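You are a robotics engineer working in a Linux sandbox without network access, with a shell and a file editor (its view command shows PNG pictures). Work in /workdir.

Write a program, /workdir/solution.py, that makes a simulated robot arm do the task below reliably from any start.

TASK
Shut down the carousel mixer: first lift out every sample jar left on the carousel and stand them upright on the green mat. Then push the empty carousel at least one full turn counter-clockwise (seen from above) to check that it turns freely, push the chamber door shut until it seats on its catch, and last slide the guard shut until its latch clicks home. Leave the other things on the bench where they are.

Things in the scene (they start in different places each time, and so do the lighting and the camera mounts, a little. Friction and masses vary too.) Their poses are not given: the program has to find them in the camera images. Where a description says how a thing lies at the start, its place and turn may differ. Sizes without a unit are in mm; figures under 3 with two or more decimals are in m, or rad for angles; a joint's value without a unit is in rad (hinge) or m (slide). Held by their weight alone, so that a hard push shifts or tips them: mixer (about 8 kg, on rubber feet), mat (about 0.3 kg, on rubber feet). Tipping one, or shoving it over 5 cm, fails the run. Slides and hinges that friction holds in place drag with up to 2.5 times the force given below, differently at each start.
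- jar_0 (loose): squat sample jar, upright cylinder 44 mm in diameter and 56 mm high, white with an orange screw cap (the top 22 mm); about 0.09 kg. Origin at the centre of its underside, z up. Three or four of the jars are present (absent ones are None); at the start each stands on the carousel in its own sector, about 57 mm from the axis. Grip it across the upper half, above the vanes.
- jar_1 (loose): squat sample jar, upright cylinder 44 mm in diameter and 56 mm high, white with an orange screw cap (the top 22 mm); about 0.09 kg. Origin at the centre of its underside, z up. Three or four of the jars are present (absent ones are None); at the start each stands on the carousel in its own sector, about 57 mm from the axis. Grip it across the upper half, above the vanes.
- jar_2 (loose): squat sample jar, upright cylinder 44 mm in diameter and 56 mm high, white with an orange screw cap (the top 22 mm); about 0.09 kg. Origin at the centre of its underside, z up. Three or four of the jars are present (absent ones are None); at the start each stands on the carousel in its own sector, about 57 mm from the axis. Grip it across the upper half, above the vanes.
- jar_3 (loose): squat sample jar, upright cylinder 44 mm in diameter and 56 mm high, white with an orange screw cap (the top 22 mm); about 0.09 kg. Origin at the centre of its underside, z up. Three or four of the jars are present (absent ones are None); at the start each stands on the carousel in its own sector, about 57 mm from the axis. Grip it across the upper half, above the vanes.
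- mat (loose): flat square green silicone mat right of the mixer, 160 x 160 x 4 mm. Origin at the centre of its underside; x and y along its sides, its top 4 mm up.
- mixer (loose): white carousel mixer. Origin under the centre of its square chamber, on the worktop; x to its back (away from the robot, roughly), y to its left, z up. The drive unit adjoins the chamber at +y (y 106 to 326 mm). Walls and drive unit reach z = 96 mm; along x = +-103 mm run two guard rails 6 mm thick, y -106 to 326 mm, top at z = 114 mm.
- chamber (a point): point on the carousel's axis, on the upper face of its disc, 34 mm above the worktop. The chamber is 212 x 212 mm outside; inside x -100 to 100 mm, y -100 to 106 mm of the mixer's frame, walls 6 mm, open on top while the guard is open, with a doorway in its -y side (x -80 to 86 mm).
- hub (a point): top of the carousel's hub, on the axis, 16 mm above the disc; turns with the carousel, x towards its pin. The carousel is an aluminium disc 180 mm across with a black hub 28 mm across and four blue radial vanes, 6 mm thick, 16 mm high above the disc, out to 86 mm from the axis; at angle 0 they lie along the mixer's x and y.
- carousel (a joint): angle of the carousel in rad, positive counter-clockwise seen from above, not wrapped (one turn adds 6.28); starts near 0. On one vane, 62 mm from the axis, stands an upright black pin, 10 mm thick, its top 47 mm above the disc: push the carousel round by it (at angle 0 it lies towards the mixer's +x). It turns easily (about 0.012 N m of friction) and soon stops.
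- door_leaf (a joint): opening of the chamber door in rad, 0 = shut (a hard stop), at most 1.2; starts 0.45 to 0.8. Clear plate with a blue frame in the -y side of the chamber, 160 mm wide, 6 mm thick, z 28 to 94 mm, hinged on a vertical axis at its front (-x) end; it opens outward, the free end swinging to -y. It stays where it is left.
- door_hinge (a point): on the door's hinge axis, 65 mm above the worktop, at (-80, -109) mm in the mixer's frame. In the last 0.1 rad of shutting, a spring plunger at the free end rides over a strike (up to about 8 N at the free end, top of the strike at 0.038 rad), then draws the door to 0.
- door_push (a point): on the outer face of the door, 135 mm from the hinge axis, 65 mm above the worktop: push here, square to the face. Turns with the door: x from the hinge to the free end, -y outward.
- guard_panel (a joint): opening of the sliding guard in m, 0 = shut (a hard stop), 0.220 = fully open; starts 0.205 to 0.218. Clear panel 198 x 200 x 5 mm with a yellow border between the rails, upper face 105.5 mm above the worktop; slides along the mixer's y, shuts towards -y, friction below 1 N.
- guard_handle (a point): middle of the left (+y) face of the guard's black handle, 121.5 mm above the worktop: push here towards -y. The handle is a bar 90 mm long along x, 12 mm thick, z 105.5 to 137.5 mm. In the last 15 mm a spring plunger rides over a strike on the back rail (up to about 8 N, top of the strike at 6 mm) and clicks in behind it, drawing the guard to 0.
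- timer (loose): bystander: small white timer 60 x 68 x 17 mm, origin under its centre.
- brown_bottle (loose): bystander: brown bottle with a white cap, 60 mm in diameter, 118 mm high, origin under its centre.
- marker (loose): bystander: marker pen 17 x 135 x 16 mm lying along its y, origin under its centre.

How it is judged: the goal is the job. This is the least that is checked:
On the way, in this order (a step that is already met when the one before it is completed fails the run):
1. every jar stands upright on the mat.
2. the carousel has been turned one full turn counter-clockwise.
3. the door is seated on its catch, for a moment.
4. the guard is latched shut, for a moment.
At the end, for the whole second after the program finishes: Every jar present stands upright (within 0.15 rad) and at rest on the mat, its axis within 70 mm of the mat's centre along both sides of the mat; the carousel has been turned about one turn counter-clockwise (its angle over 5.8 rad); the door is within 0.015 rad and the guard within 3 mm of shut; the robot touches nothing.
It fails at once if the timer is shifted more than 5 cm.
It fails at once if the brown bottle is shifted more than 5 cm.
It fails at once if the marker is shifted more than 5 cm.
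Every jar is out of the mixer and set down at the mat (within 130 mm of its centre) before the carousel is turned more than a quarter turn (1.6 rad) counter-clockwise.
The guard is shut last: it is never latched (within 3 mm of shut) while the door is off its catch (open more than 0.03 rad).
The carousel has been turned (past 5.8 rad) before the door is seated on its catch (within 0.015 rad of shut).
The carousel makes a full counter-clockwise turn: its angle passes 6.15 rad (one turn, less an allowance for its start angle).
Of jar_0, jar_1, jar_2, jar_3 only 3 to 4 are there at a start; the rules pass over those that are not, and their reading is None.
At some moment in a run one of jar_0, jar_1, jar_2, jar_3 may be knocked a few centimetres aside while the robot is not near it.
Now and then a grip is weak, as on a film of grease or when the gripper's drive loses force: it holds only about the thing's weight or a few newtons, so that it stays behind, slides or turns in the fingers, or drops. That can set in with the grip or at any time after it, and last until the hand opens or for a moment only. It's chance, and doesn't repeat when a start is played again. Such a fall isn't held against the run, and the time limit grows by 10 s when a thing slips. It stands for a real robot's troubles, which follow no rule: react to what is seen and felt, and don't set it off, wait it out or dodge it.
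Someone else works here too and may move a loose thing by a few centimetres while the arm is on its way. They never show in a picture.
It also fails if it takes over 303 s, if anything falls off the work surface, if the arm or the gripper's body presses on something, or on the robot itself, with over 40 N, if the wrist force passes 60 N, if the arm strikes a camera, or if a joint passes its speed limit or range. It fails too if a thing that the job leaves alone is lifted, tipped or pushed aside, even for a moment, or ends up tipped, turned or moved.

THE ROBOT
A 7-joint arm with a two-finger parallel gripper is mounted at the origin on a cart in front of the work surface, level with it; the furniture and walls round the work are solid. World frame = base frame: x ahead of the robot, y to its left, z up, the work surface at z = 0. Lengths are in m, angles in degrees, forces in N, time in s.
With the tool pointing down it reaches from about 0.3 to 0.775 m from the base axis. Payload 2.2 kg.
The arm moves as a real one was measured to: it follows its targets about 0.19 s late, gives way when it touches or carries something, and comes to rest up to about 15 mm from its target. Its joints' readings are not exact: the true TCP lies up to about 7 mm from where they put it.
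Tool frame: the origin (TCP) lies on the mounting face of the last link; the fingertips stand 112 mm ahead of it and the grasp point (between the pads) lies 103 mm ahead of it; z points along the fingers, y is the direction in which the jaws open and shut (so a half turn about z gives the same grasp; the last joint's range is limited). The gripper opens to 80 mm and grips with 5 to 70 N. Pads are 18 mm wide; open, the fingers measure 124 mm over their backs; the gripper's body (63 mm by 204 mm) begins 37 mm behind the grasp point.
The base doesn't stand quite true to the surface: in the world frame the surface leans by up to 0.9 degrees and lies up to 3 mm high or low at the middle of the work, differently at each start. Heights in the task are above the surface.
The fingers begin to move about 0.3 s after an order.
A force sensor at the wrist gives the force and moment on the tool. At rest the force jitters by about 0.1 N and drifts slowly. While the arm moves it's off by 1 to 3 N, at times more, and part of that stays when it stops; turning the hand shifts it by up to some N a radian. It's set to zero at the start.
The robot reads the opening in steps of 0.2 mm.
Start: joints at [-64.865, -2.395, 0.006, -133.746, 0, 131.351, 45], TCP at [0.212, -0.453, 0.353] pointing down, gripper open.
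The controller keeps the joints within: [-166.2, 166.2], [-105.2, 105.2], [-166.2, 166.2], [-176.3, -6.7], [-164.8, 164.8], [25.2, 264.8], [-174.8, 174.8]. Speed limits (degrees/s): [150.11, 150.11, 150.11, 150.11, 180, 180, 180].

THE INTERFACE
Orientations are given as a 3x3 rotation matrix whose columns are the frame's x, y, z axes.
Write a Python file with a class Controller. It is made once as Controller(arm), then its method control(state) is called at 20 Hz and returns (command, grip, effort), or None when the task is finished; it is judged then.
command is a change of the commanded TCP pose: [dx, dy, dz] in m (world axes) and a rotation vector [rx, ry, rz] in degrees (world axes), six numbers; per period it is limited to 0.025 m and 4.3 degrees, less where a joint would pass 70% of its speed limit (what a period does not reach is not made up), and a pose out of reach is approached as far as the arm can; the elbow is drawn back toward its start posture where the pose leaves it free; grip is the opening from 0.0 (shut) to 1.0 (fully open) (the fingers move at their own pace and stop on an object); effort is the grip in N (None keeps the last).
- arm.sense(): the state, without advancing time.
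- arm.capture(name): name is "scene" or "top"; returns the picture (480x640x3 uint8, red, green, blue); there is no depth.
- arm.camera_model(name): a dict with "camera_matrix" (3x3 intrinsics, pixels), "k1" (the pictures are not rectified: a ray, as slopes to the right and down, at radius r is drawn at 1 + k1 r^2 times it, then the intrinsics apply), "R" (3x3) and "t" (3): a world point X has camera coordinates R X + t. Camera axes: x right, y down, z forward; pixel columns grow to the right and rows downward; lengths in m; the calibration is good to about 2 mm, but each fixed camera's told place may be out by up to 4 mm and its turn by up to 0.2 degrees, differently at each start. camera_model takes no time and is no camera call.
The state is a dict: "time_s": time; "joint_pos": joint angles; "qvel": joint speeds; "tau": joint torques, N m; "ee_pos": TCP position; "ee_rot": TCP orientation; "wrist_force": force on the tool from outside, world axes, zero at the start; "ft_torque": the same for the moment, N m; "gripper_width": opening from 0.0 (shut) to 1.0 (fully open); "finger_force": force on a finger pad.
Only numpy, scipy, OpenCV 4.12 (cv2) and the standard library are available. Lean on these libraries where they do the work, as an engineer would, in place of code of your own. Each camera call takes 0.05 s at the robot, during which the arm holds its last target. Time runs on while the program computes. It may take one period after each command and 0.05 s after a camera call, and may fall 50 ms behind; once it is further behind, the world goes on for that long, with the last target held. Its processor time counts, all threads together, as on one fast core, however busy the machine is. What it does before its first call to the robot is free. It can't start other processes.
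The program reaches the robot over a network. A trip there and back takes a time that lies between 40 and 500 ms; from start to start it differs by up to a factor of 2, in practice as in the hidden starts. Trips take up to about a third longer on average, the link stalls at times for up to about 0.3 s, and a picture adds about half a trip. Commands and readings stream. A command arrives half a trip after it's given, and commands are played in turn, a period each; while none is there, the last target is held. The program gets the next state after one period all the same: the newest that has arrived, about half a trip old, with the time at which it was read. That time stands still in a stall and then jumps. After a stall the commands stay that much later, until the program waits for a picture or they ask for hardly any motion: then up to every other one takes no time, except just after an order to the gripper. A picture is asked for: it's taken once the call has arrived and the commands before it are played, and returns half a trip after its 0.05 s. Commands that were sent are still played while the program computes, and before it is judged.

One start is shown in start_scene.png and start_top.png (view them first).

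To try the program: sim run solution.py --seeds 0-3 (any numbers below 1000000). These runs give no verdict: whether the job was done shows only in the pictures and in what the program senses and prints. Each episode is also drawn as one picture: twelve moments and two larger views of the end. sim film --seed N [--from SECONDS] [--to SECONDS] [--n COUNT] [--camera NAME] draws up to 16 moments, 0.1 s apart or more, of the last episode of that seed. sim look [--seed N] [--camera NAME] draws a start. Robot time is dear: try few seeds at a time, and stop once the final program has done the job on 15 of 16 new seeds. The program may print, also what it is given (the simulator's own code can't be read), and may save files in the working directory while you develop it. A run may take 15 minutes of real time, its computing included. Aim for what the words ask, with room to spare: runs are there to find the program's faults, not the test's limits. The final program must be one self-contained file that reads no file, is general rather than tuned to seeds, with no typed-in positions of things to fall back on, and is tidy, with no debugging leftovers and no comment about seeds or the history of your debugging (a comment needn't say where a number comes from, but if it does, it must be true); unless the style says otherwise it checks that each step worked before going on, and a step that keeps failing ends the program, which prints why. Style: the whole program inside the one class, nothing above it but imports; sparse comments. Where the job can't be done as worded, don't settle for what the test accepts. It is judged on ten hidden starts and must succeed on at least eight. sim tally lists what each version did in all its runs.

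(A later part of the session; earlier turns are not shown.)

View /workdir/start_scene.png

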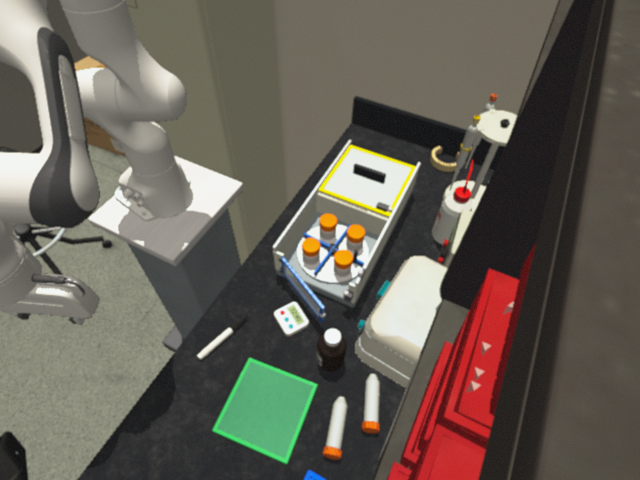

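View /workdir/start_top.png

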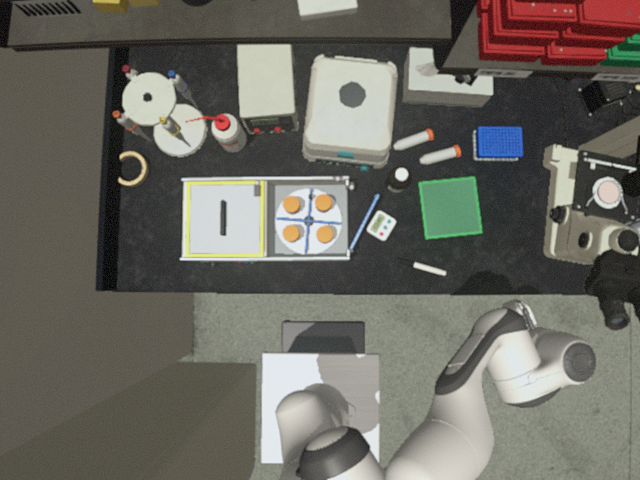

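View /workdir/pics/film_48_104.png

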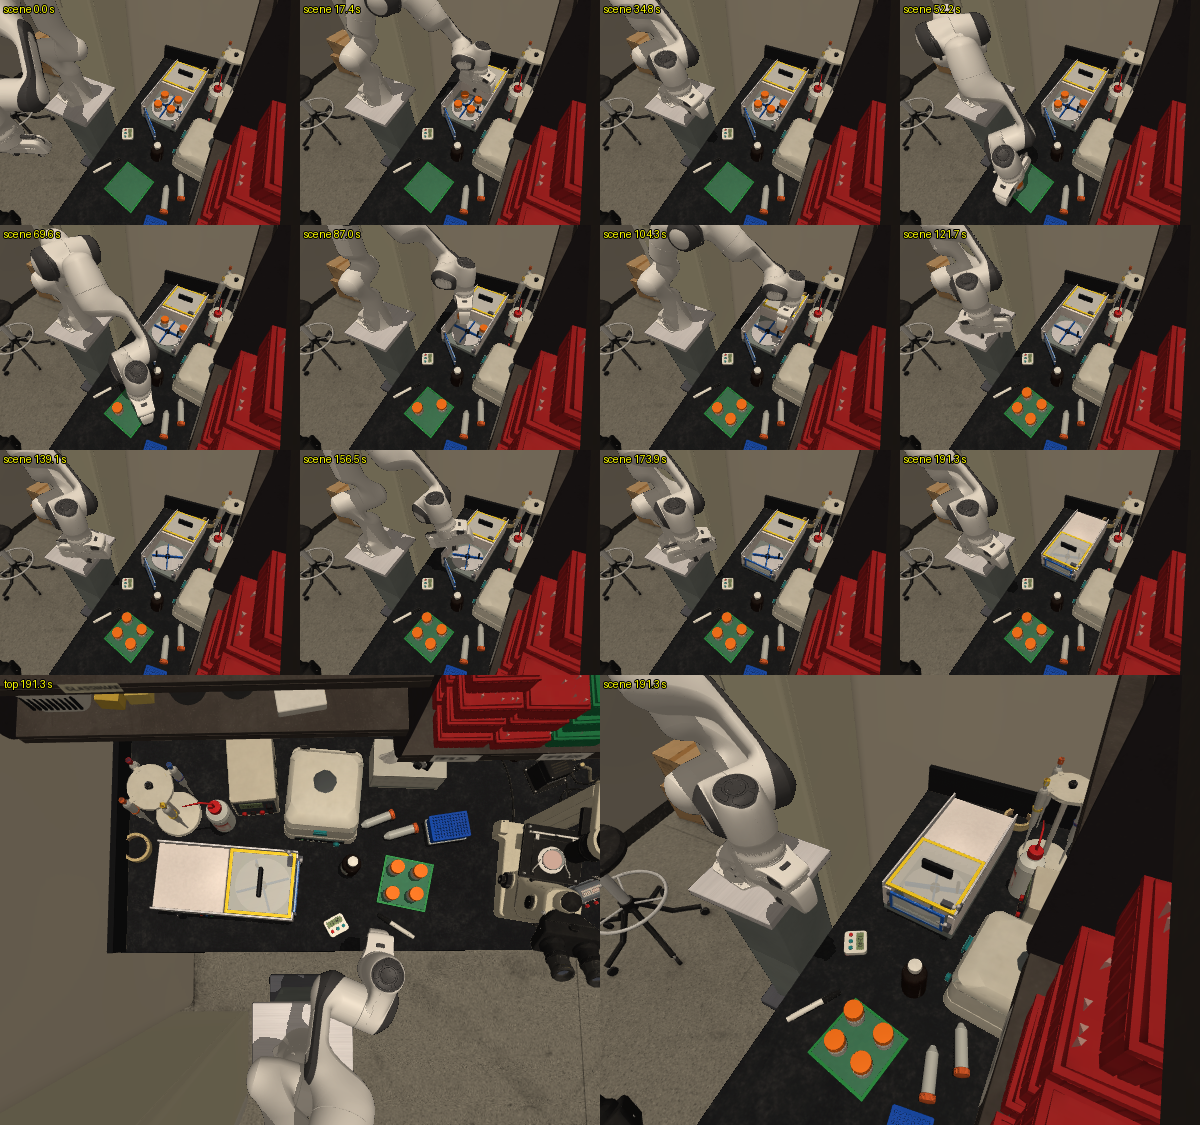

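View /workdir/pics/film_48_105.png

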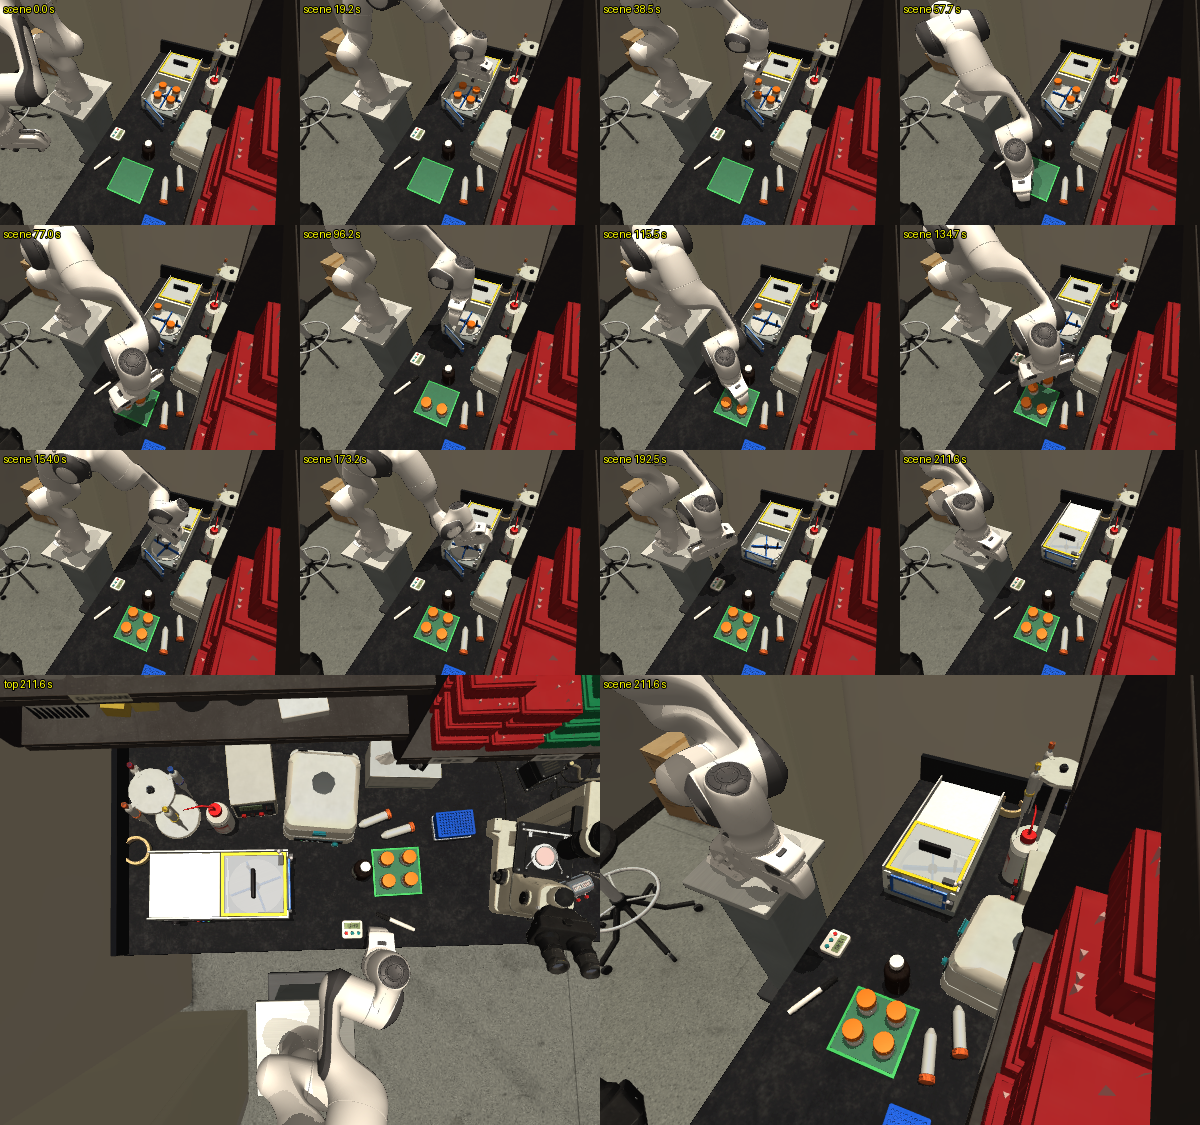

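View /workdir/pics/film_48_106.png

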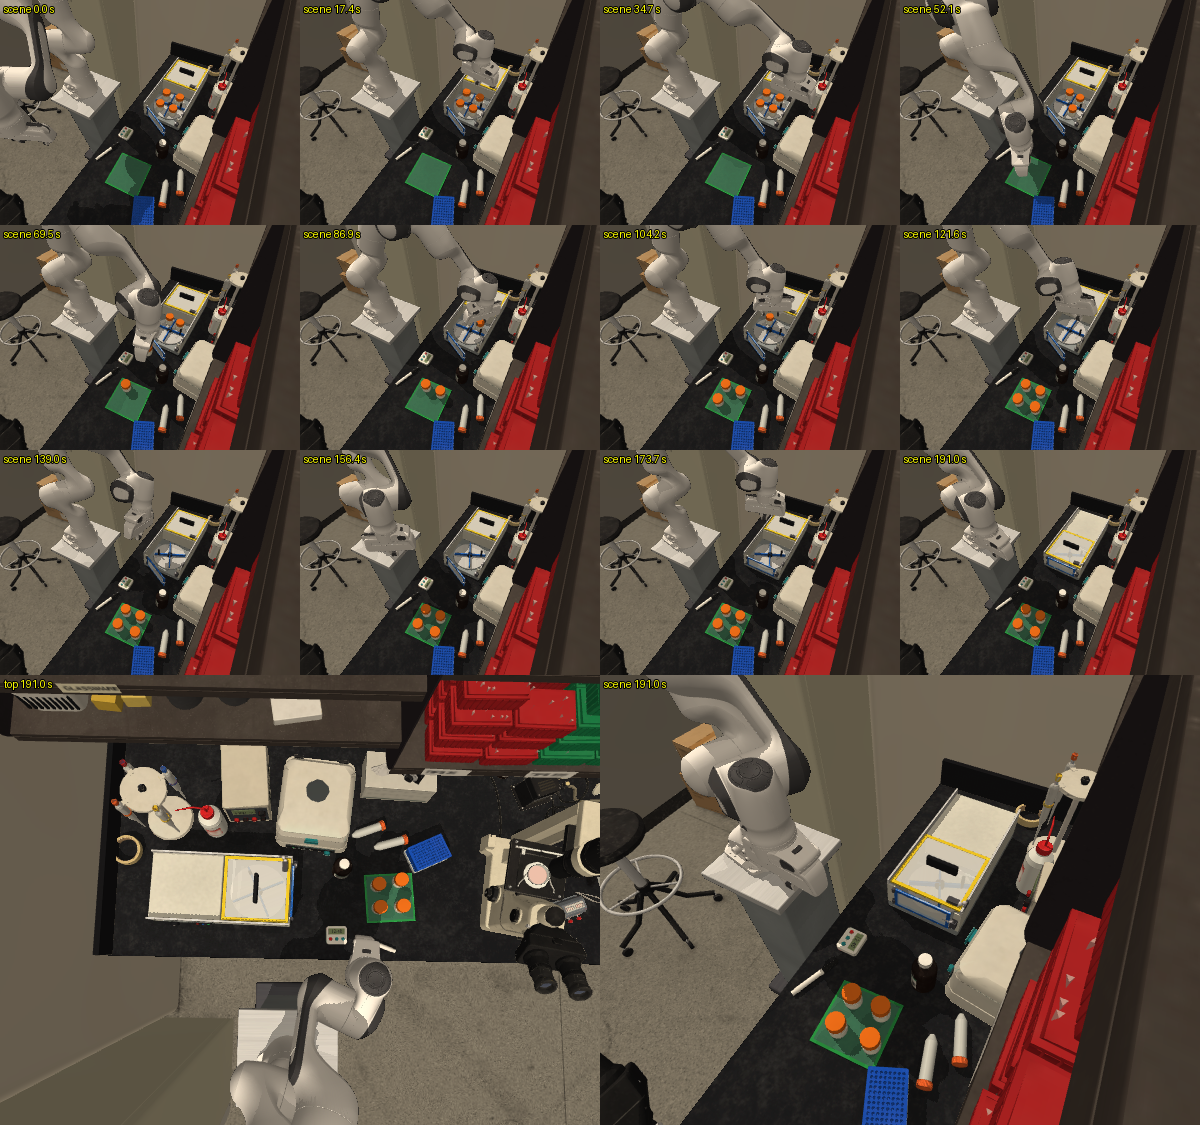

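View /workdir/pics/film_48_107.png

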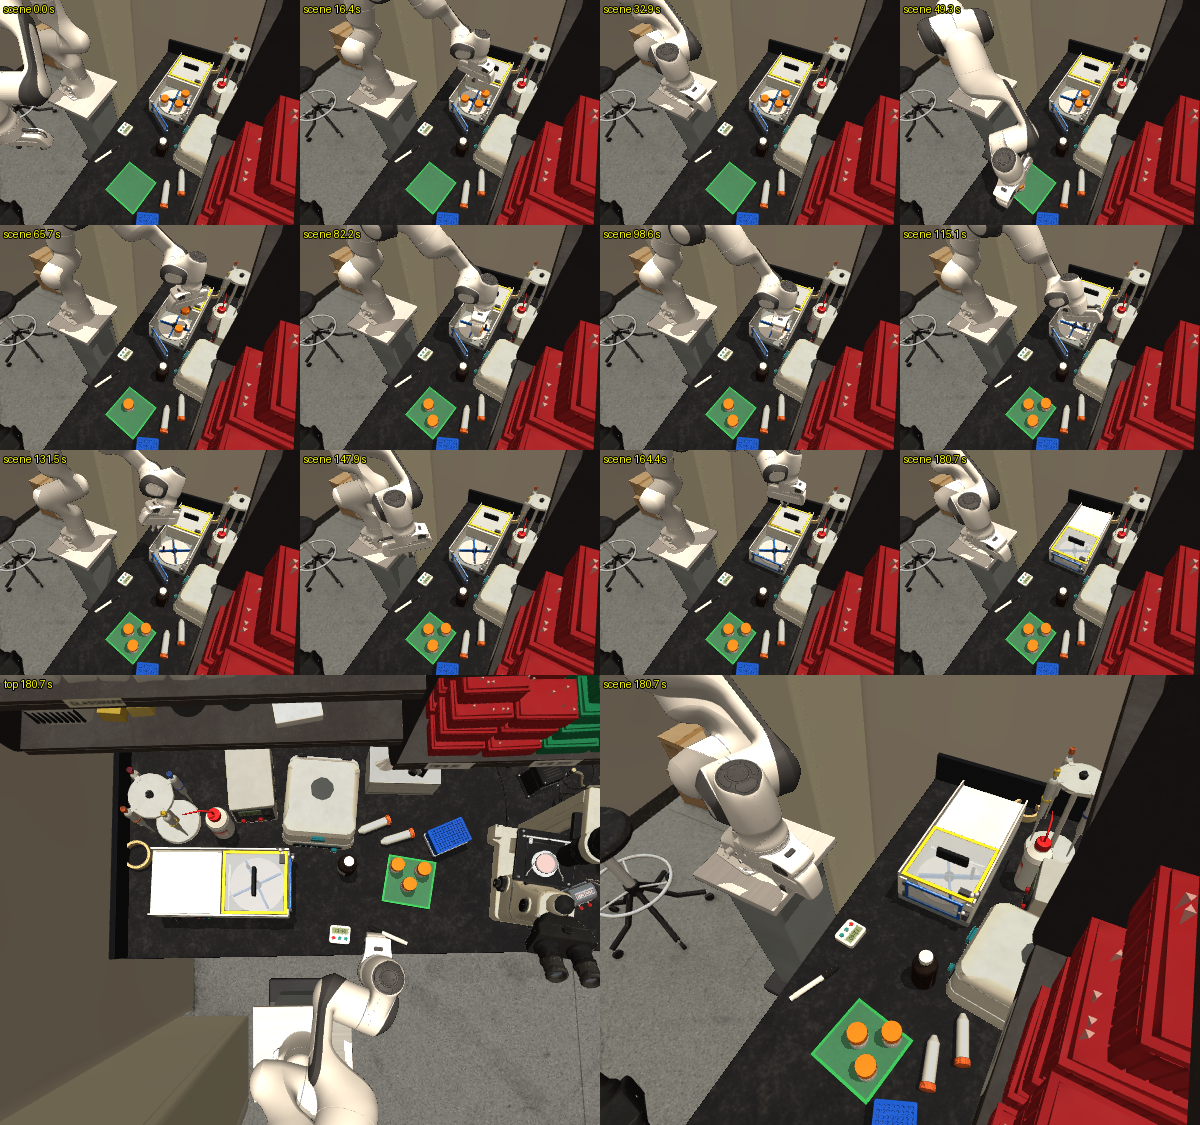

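```bash
cd /workdir && sim run solution.py --seeds 108-111; sim tally | tail -2
```

```text
seed 108: ran (187.48 s, 2.32 s of it while the program computed)
  peaks (forces smoothed over 0.04 s; joint_speed as a share of its limit): {'wrist_N': 20.97, 'joint_speed': 0.5}; upsets: ['mat was moved 27 mm at 42.4 s', 'jar_1 knocked at 48.6 s']
  printed:
    44 s: the mat has been moved
    Done: jars on the mat, carousel turned, door and guard shut.
seed 109: ran (186.52 s, 2.36 s of it while the program computed)
  peaks (forces smoothed over 0.04 s; joint_speed as a share of its limit): {'wrist_N': 20.26, 'joint_speed': 0.51}
  printed:
    Done: jars on the mat, carousel turned, door and guard shut.
seed 110: ran (202.78 s, 2.06 s of it while the program computed)
  peaks (forces smoothed over 0.04 s; joint_speed as a share of its limit): {'wrist_N': 19.4, 'joint_speed': 0.51}; upsets: ['jar_2 knocked at 45.5 s']
  printed:
    63 s: moving the jars: the jar slipped out of the fingers
    Done: jars on the mat, carousel turned, door and guard shut.
seed 111: ran (167.12 s, 1.78 s of it while the program computed)
  peaks (forces smoothed over 0.04 s; joint_speed as a share of its limit): {'wrist_N': 18.57, 'joint_speed': 0.5}; upsets: ['jar_0 knocked at 23.1 s']
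  printed:
    Done: jars on the mat, carousel turned, door and guard shut.
seed 108 drawn, picture: /workdir/pics/film_52_108.png
seed 109 drawn, picture: /workdir/pics/film_52_109.png
seed 110 drawn, picture: /workdir/pics/film_52_110.png
seed 111 drawn, picture: /workdir/pics/film_52_111.png
4 run
version 18, devd.py: 1 runs, on seeds 4; peak wrist force 20 N, highest fall 25 mm, largest shift of a thing to be left alone 0 mm
version 19, solution.py as it stands: 12 runs, on seeds 100-111; peak wrist force 22 N, highest fall 0 mm, largest shift of a thing to be left alone 0 mm
```

View /workdir/pics/film_52_108.png

View /workdir/pics/film_52_109.png

View /workdir/pics/film_52_110.png

View /workdir/pics/film_52_111.png

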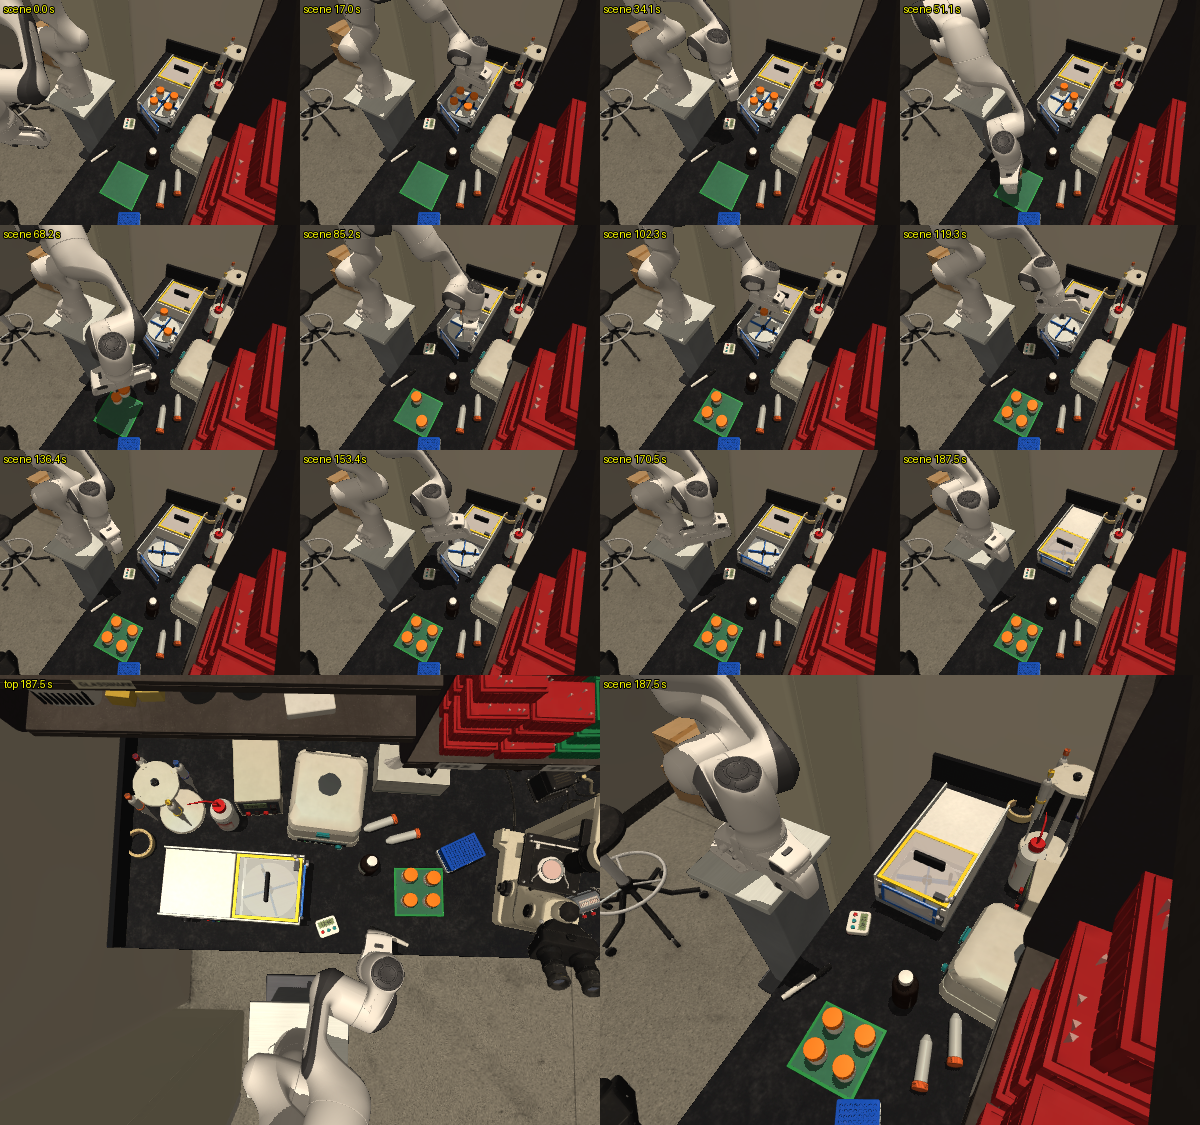

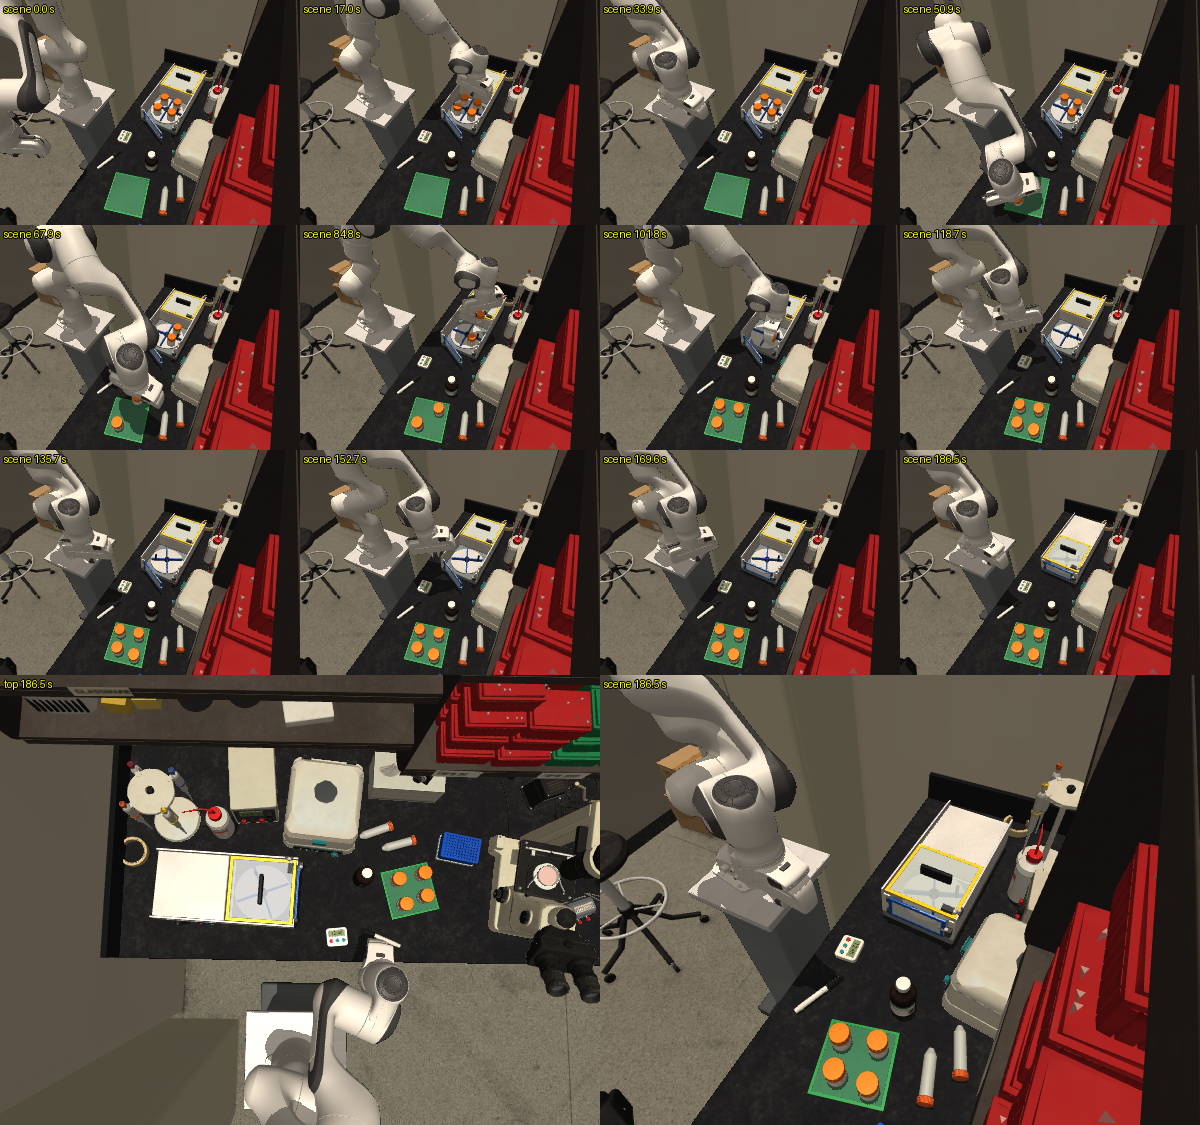

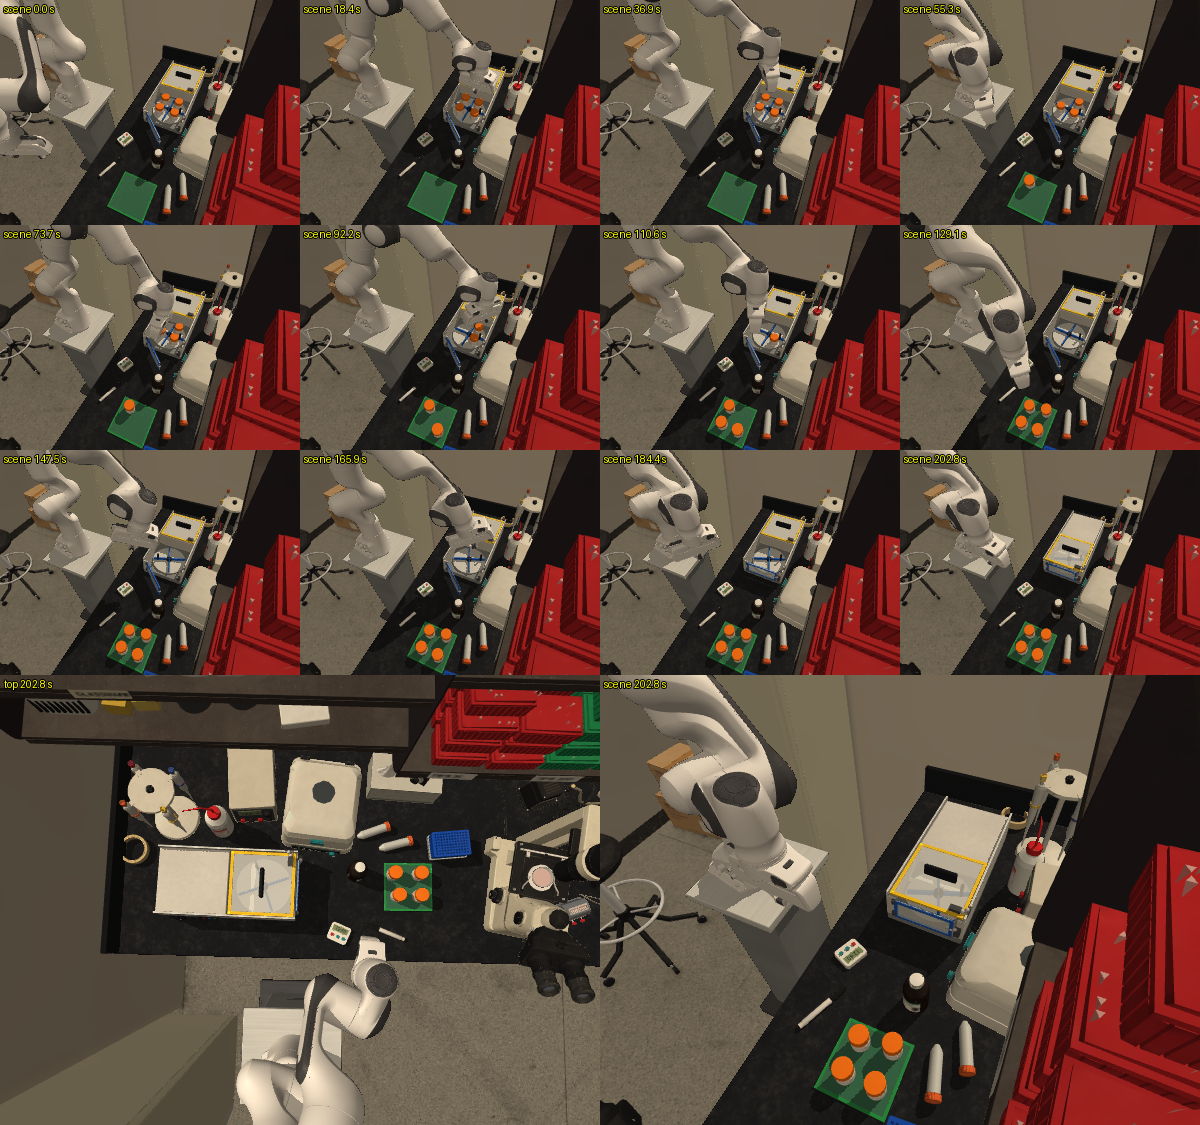

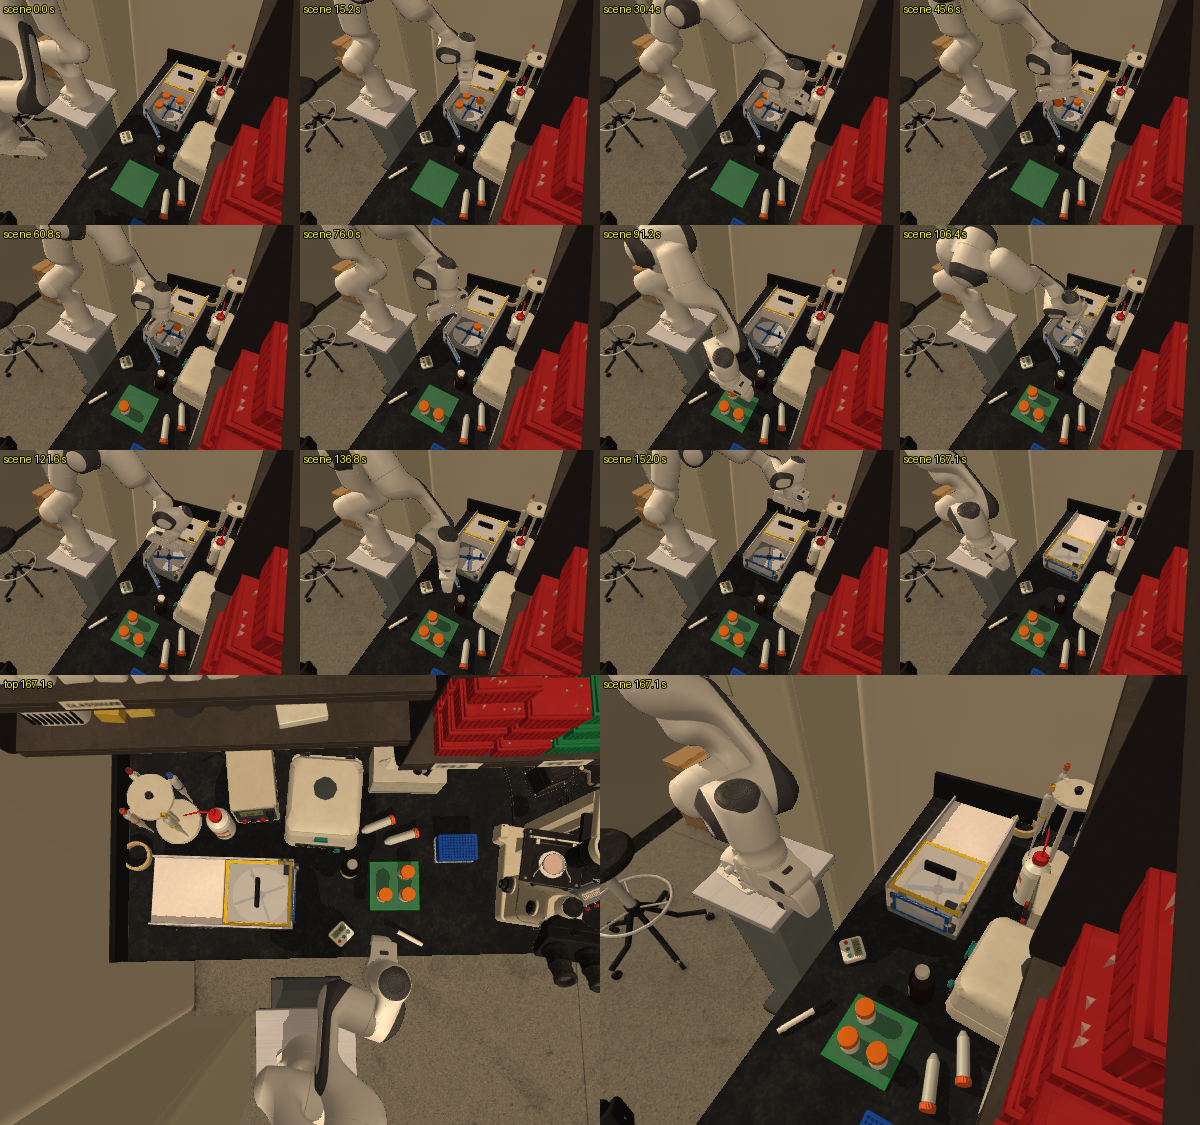

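```bash
cd /workdir && sim run solution.py --seeds 112-115; sim tally | tail -1
```

```text
seed 112: ran (186.14 s, 2.42 s of it while the program computed)
  peaks (forces smoothed over 0.04 s; joint_speed as a share of its limit): {'wrist_N': 18.5, 'joint_speed': 0.5}; upsets: ['jar_0 knocked at 48.4 s']
  printed:
    Done: jars on the mat, carousel turned, door and guard shut.
seed 113: ran (177.57 s, 2.29 s of it while the program computed)
  peaks (forces smoothed over 0.04 s; joint_speed as a share of its limit): {'wrist_N': 20.94, 'joint_speed': 0.51}
  printed:
    42 s: moving the jars: the jar slipped out of the fingers
    54 s: the grip feels weak, gripping again
    Done: jars on the mat, carousel turned, door and guard shut.
seed 114: ran (162.61 s, 1.62 s of it while the program computed)
  peaks (forces smoothed over 0.04 s; joint_speed as a share of its limit): {'wrist_N': 20.02, 'joint_speed': 0.5}; upsets: ['jar_1 knocked at 30.4 s']
  printed:
    Done: jars on the mat, carousel turned, door and guard shut.
seed 115: ran (169.32 s, 1.66 s of it while the program computed)
  peaks (forces smoothed over 0.04 s; joint_speed as a share of its limit): {'wrist_N': 20.31, 'joint_speed': 0.5}; upsets: ['jar_0 knocked at 31.7 s']
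  printed:
    Done: jars on the mat, carousel turned, door and guard shut.
seed 112 drawn, picture: /workdir/pics/film_56_112.png
seed 113 drawn, picture: /workdir/pics/film_56_113.png
seed 114 drawn, picture: /workdir/pics/film_56_114.png
seed 115 drawn, picture: /workdir/pics/film_56_115.png
4 run
version 19, solution.py as it stands: 16 runs, on seeds 100-115; peak wrist force 22 N, highest fall 0 mm, largest shift of a thing to be left alone 0 mm
```

View /workdir/pics/film_56_112.png

View /workdir/pics/film_56_113.png

View /workdir/pics/film_56_114.png

View /workdir/pics/film_56_115.png

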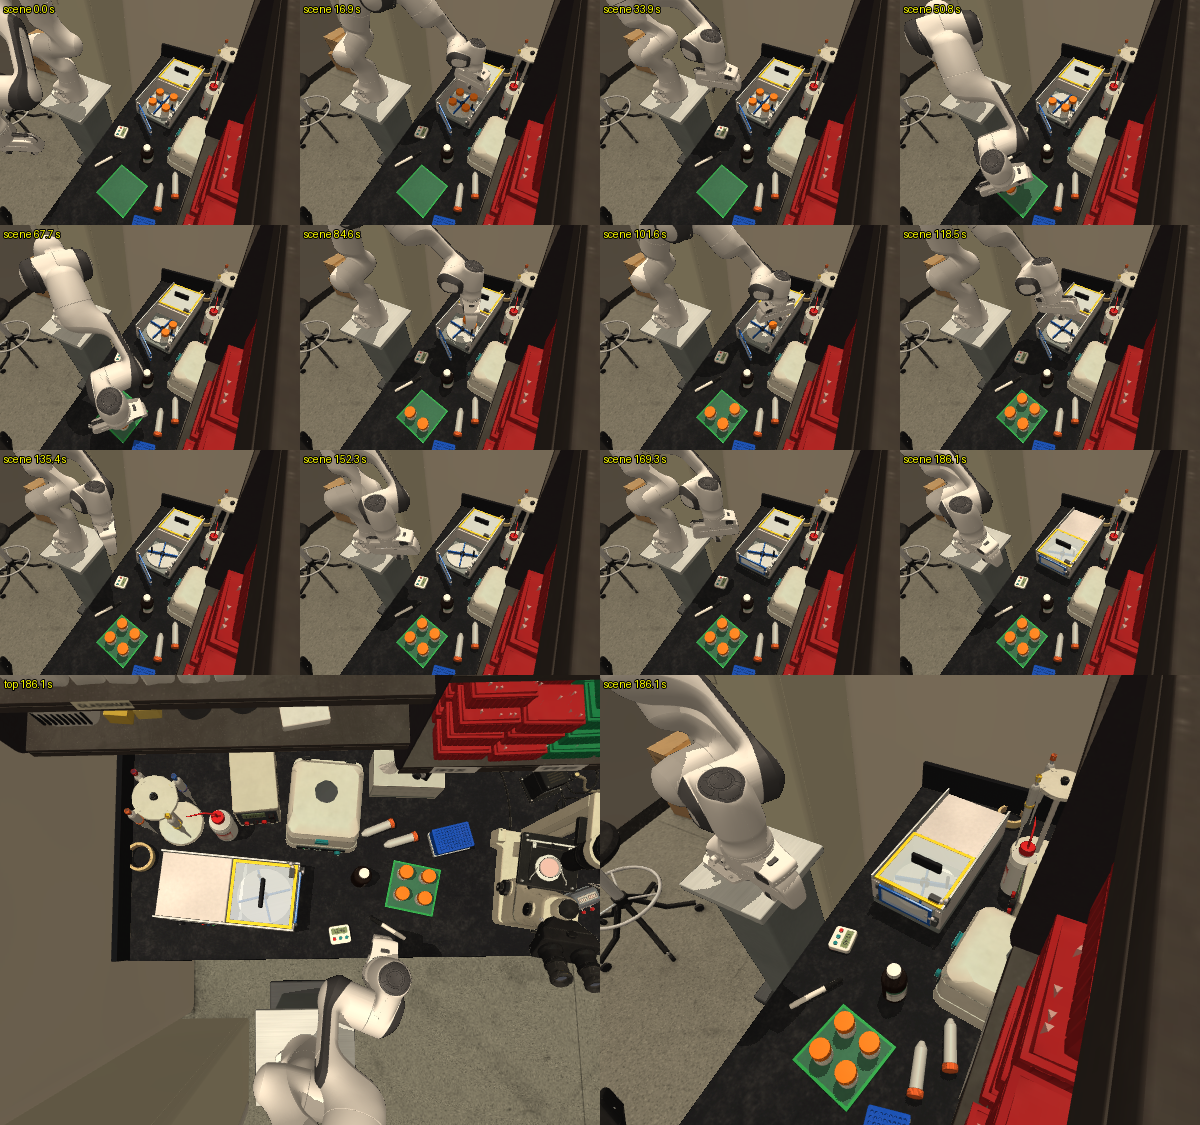

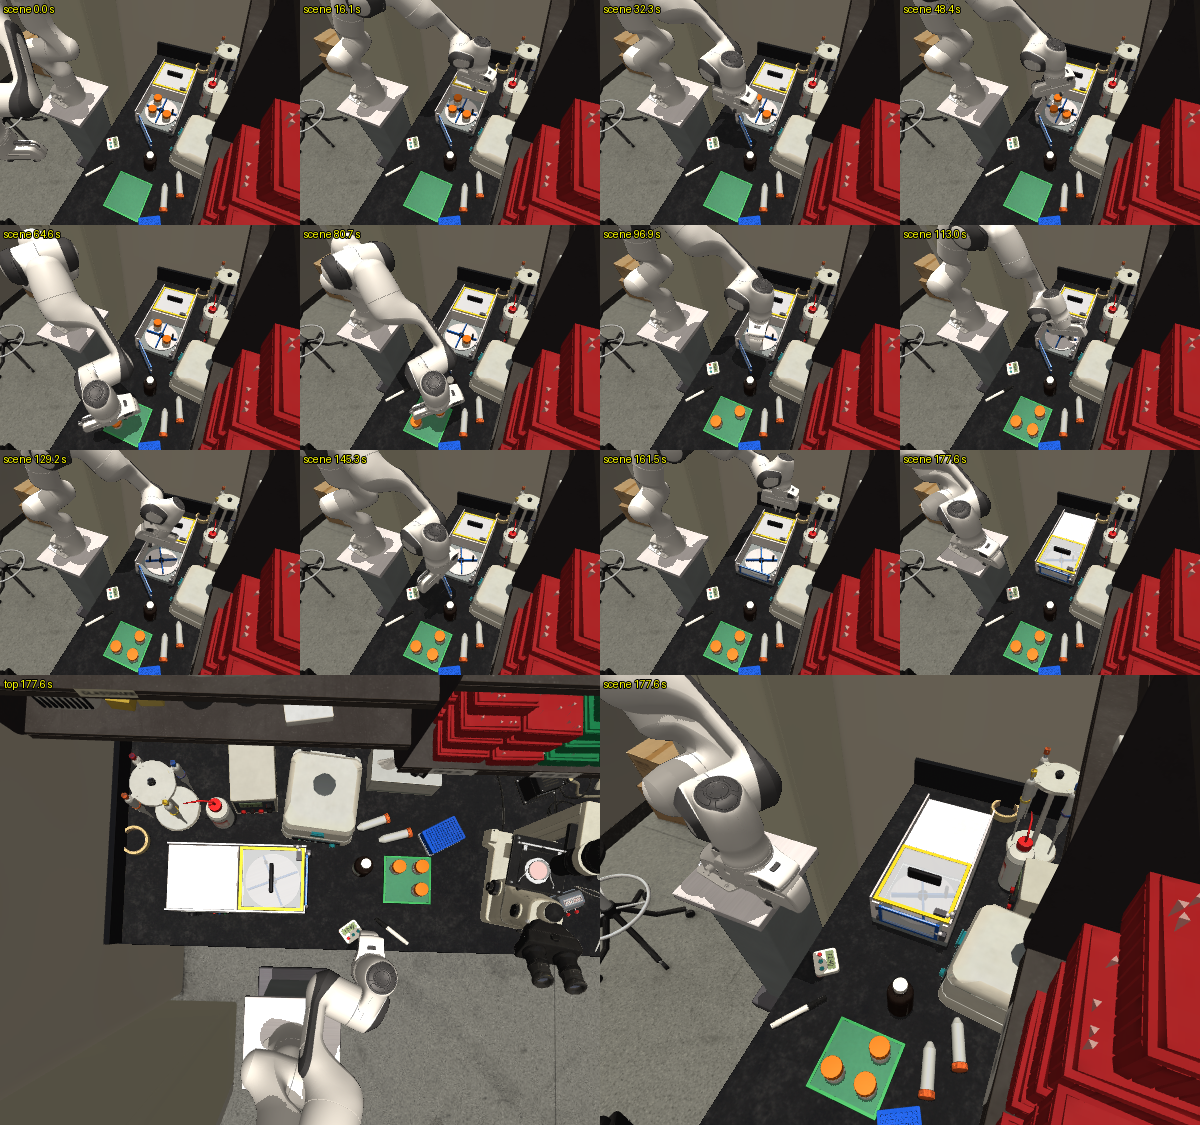

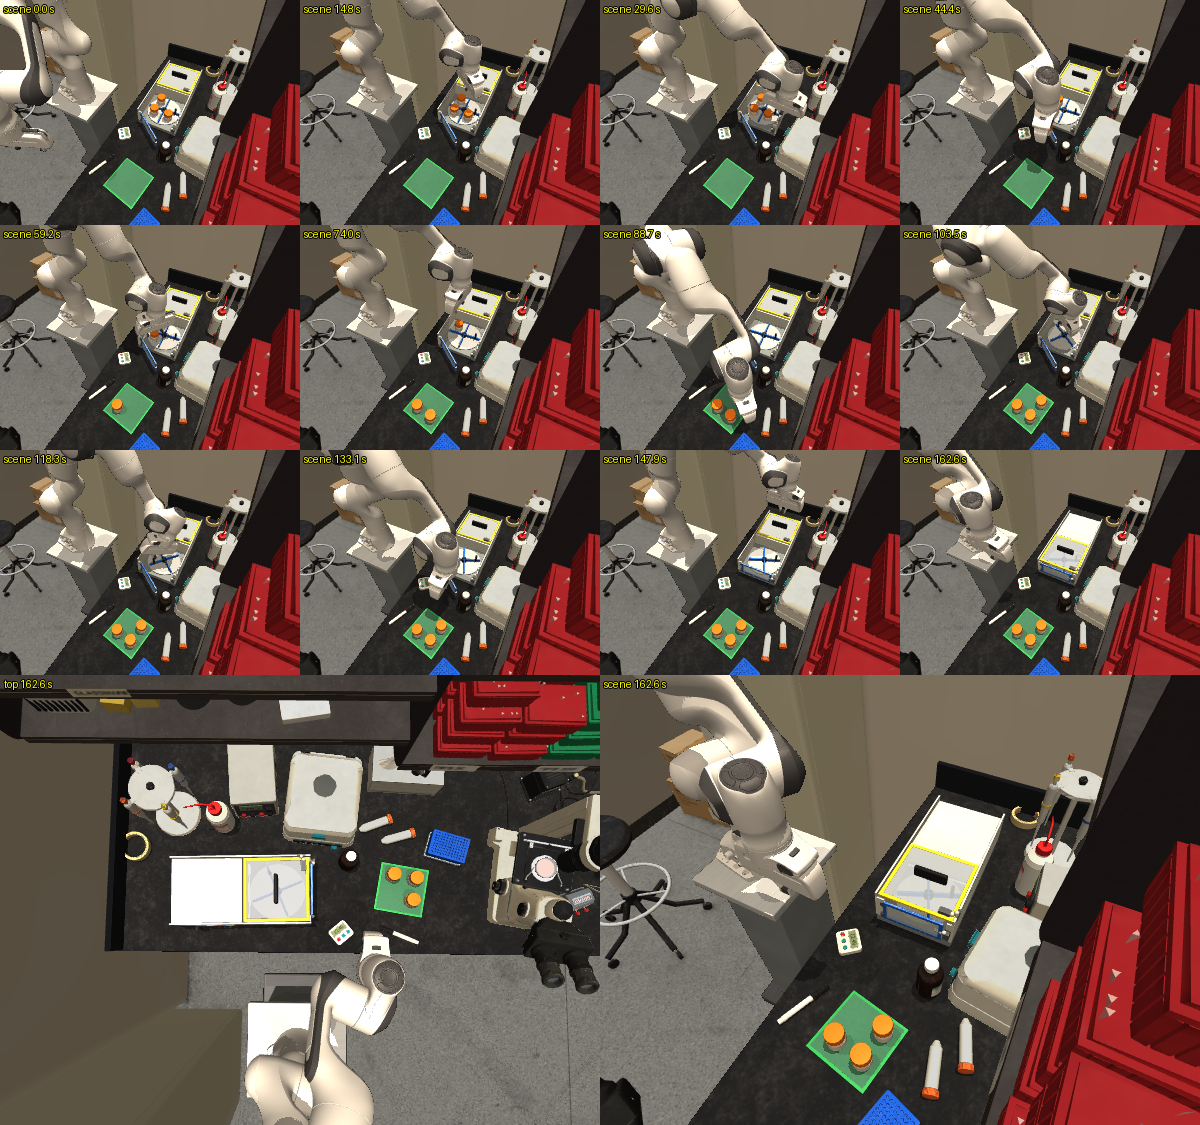

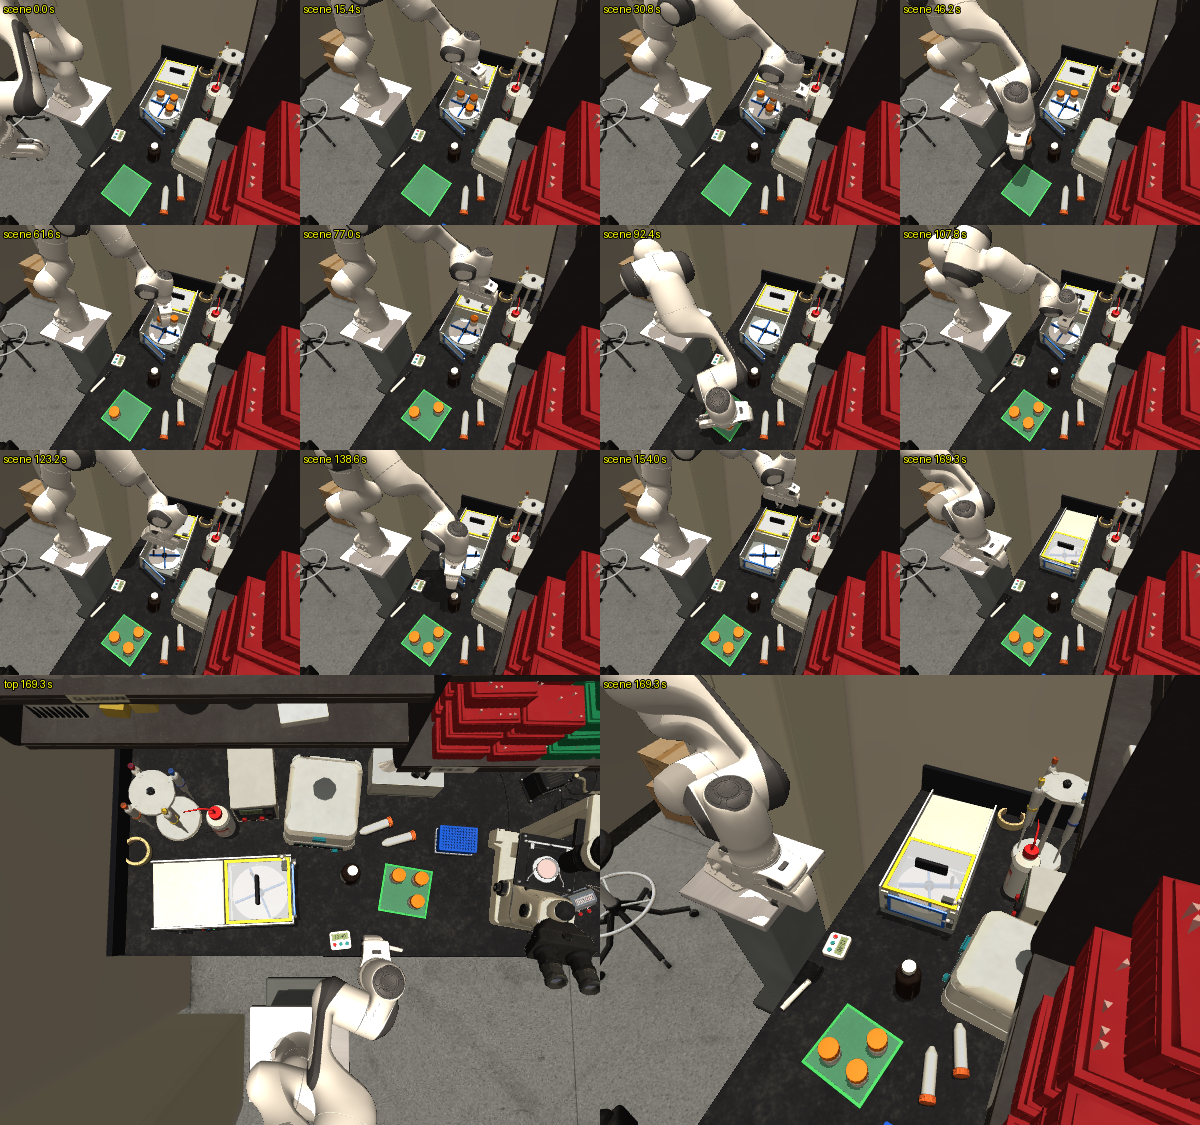

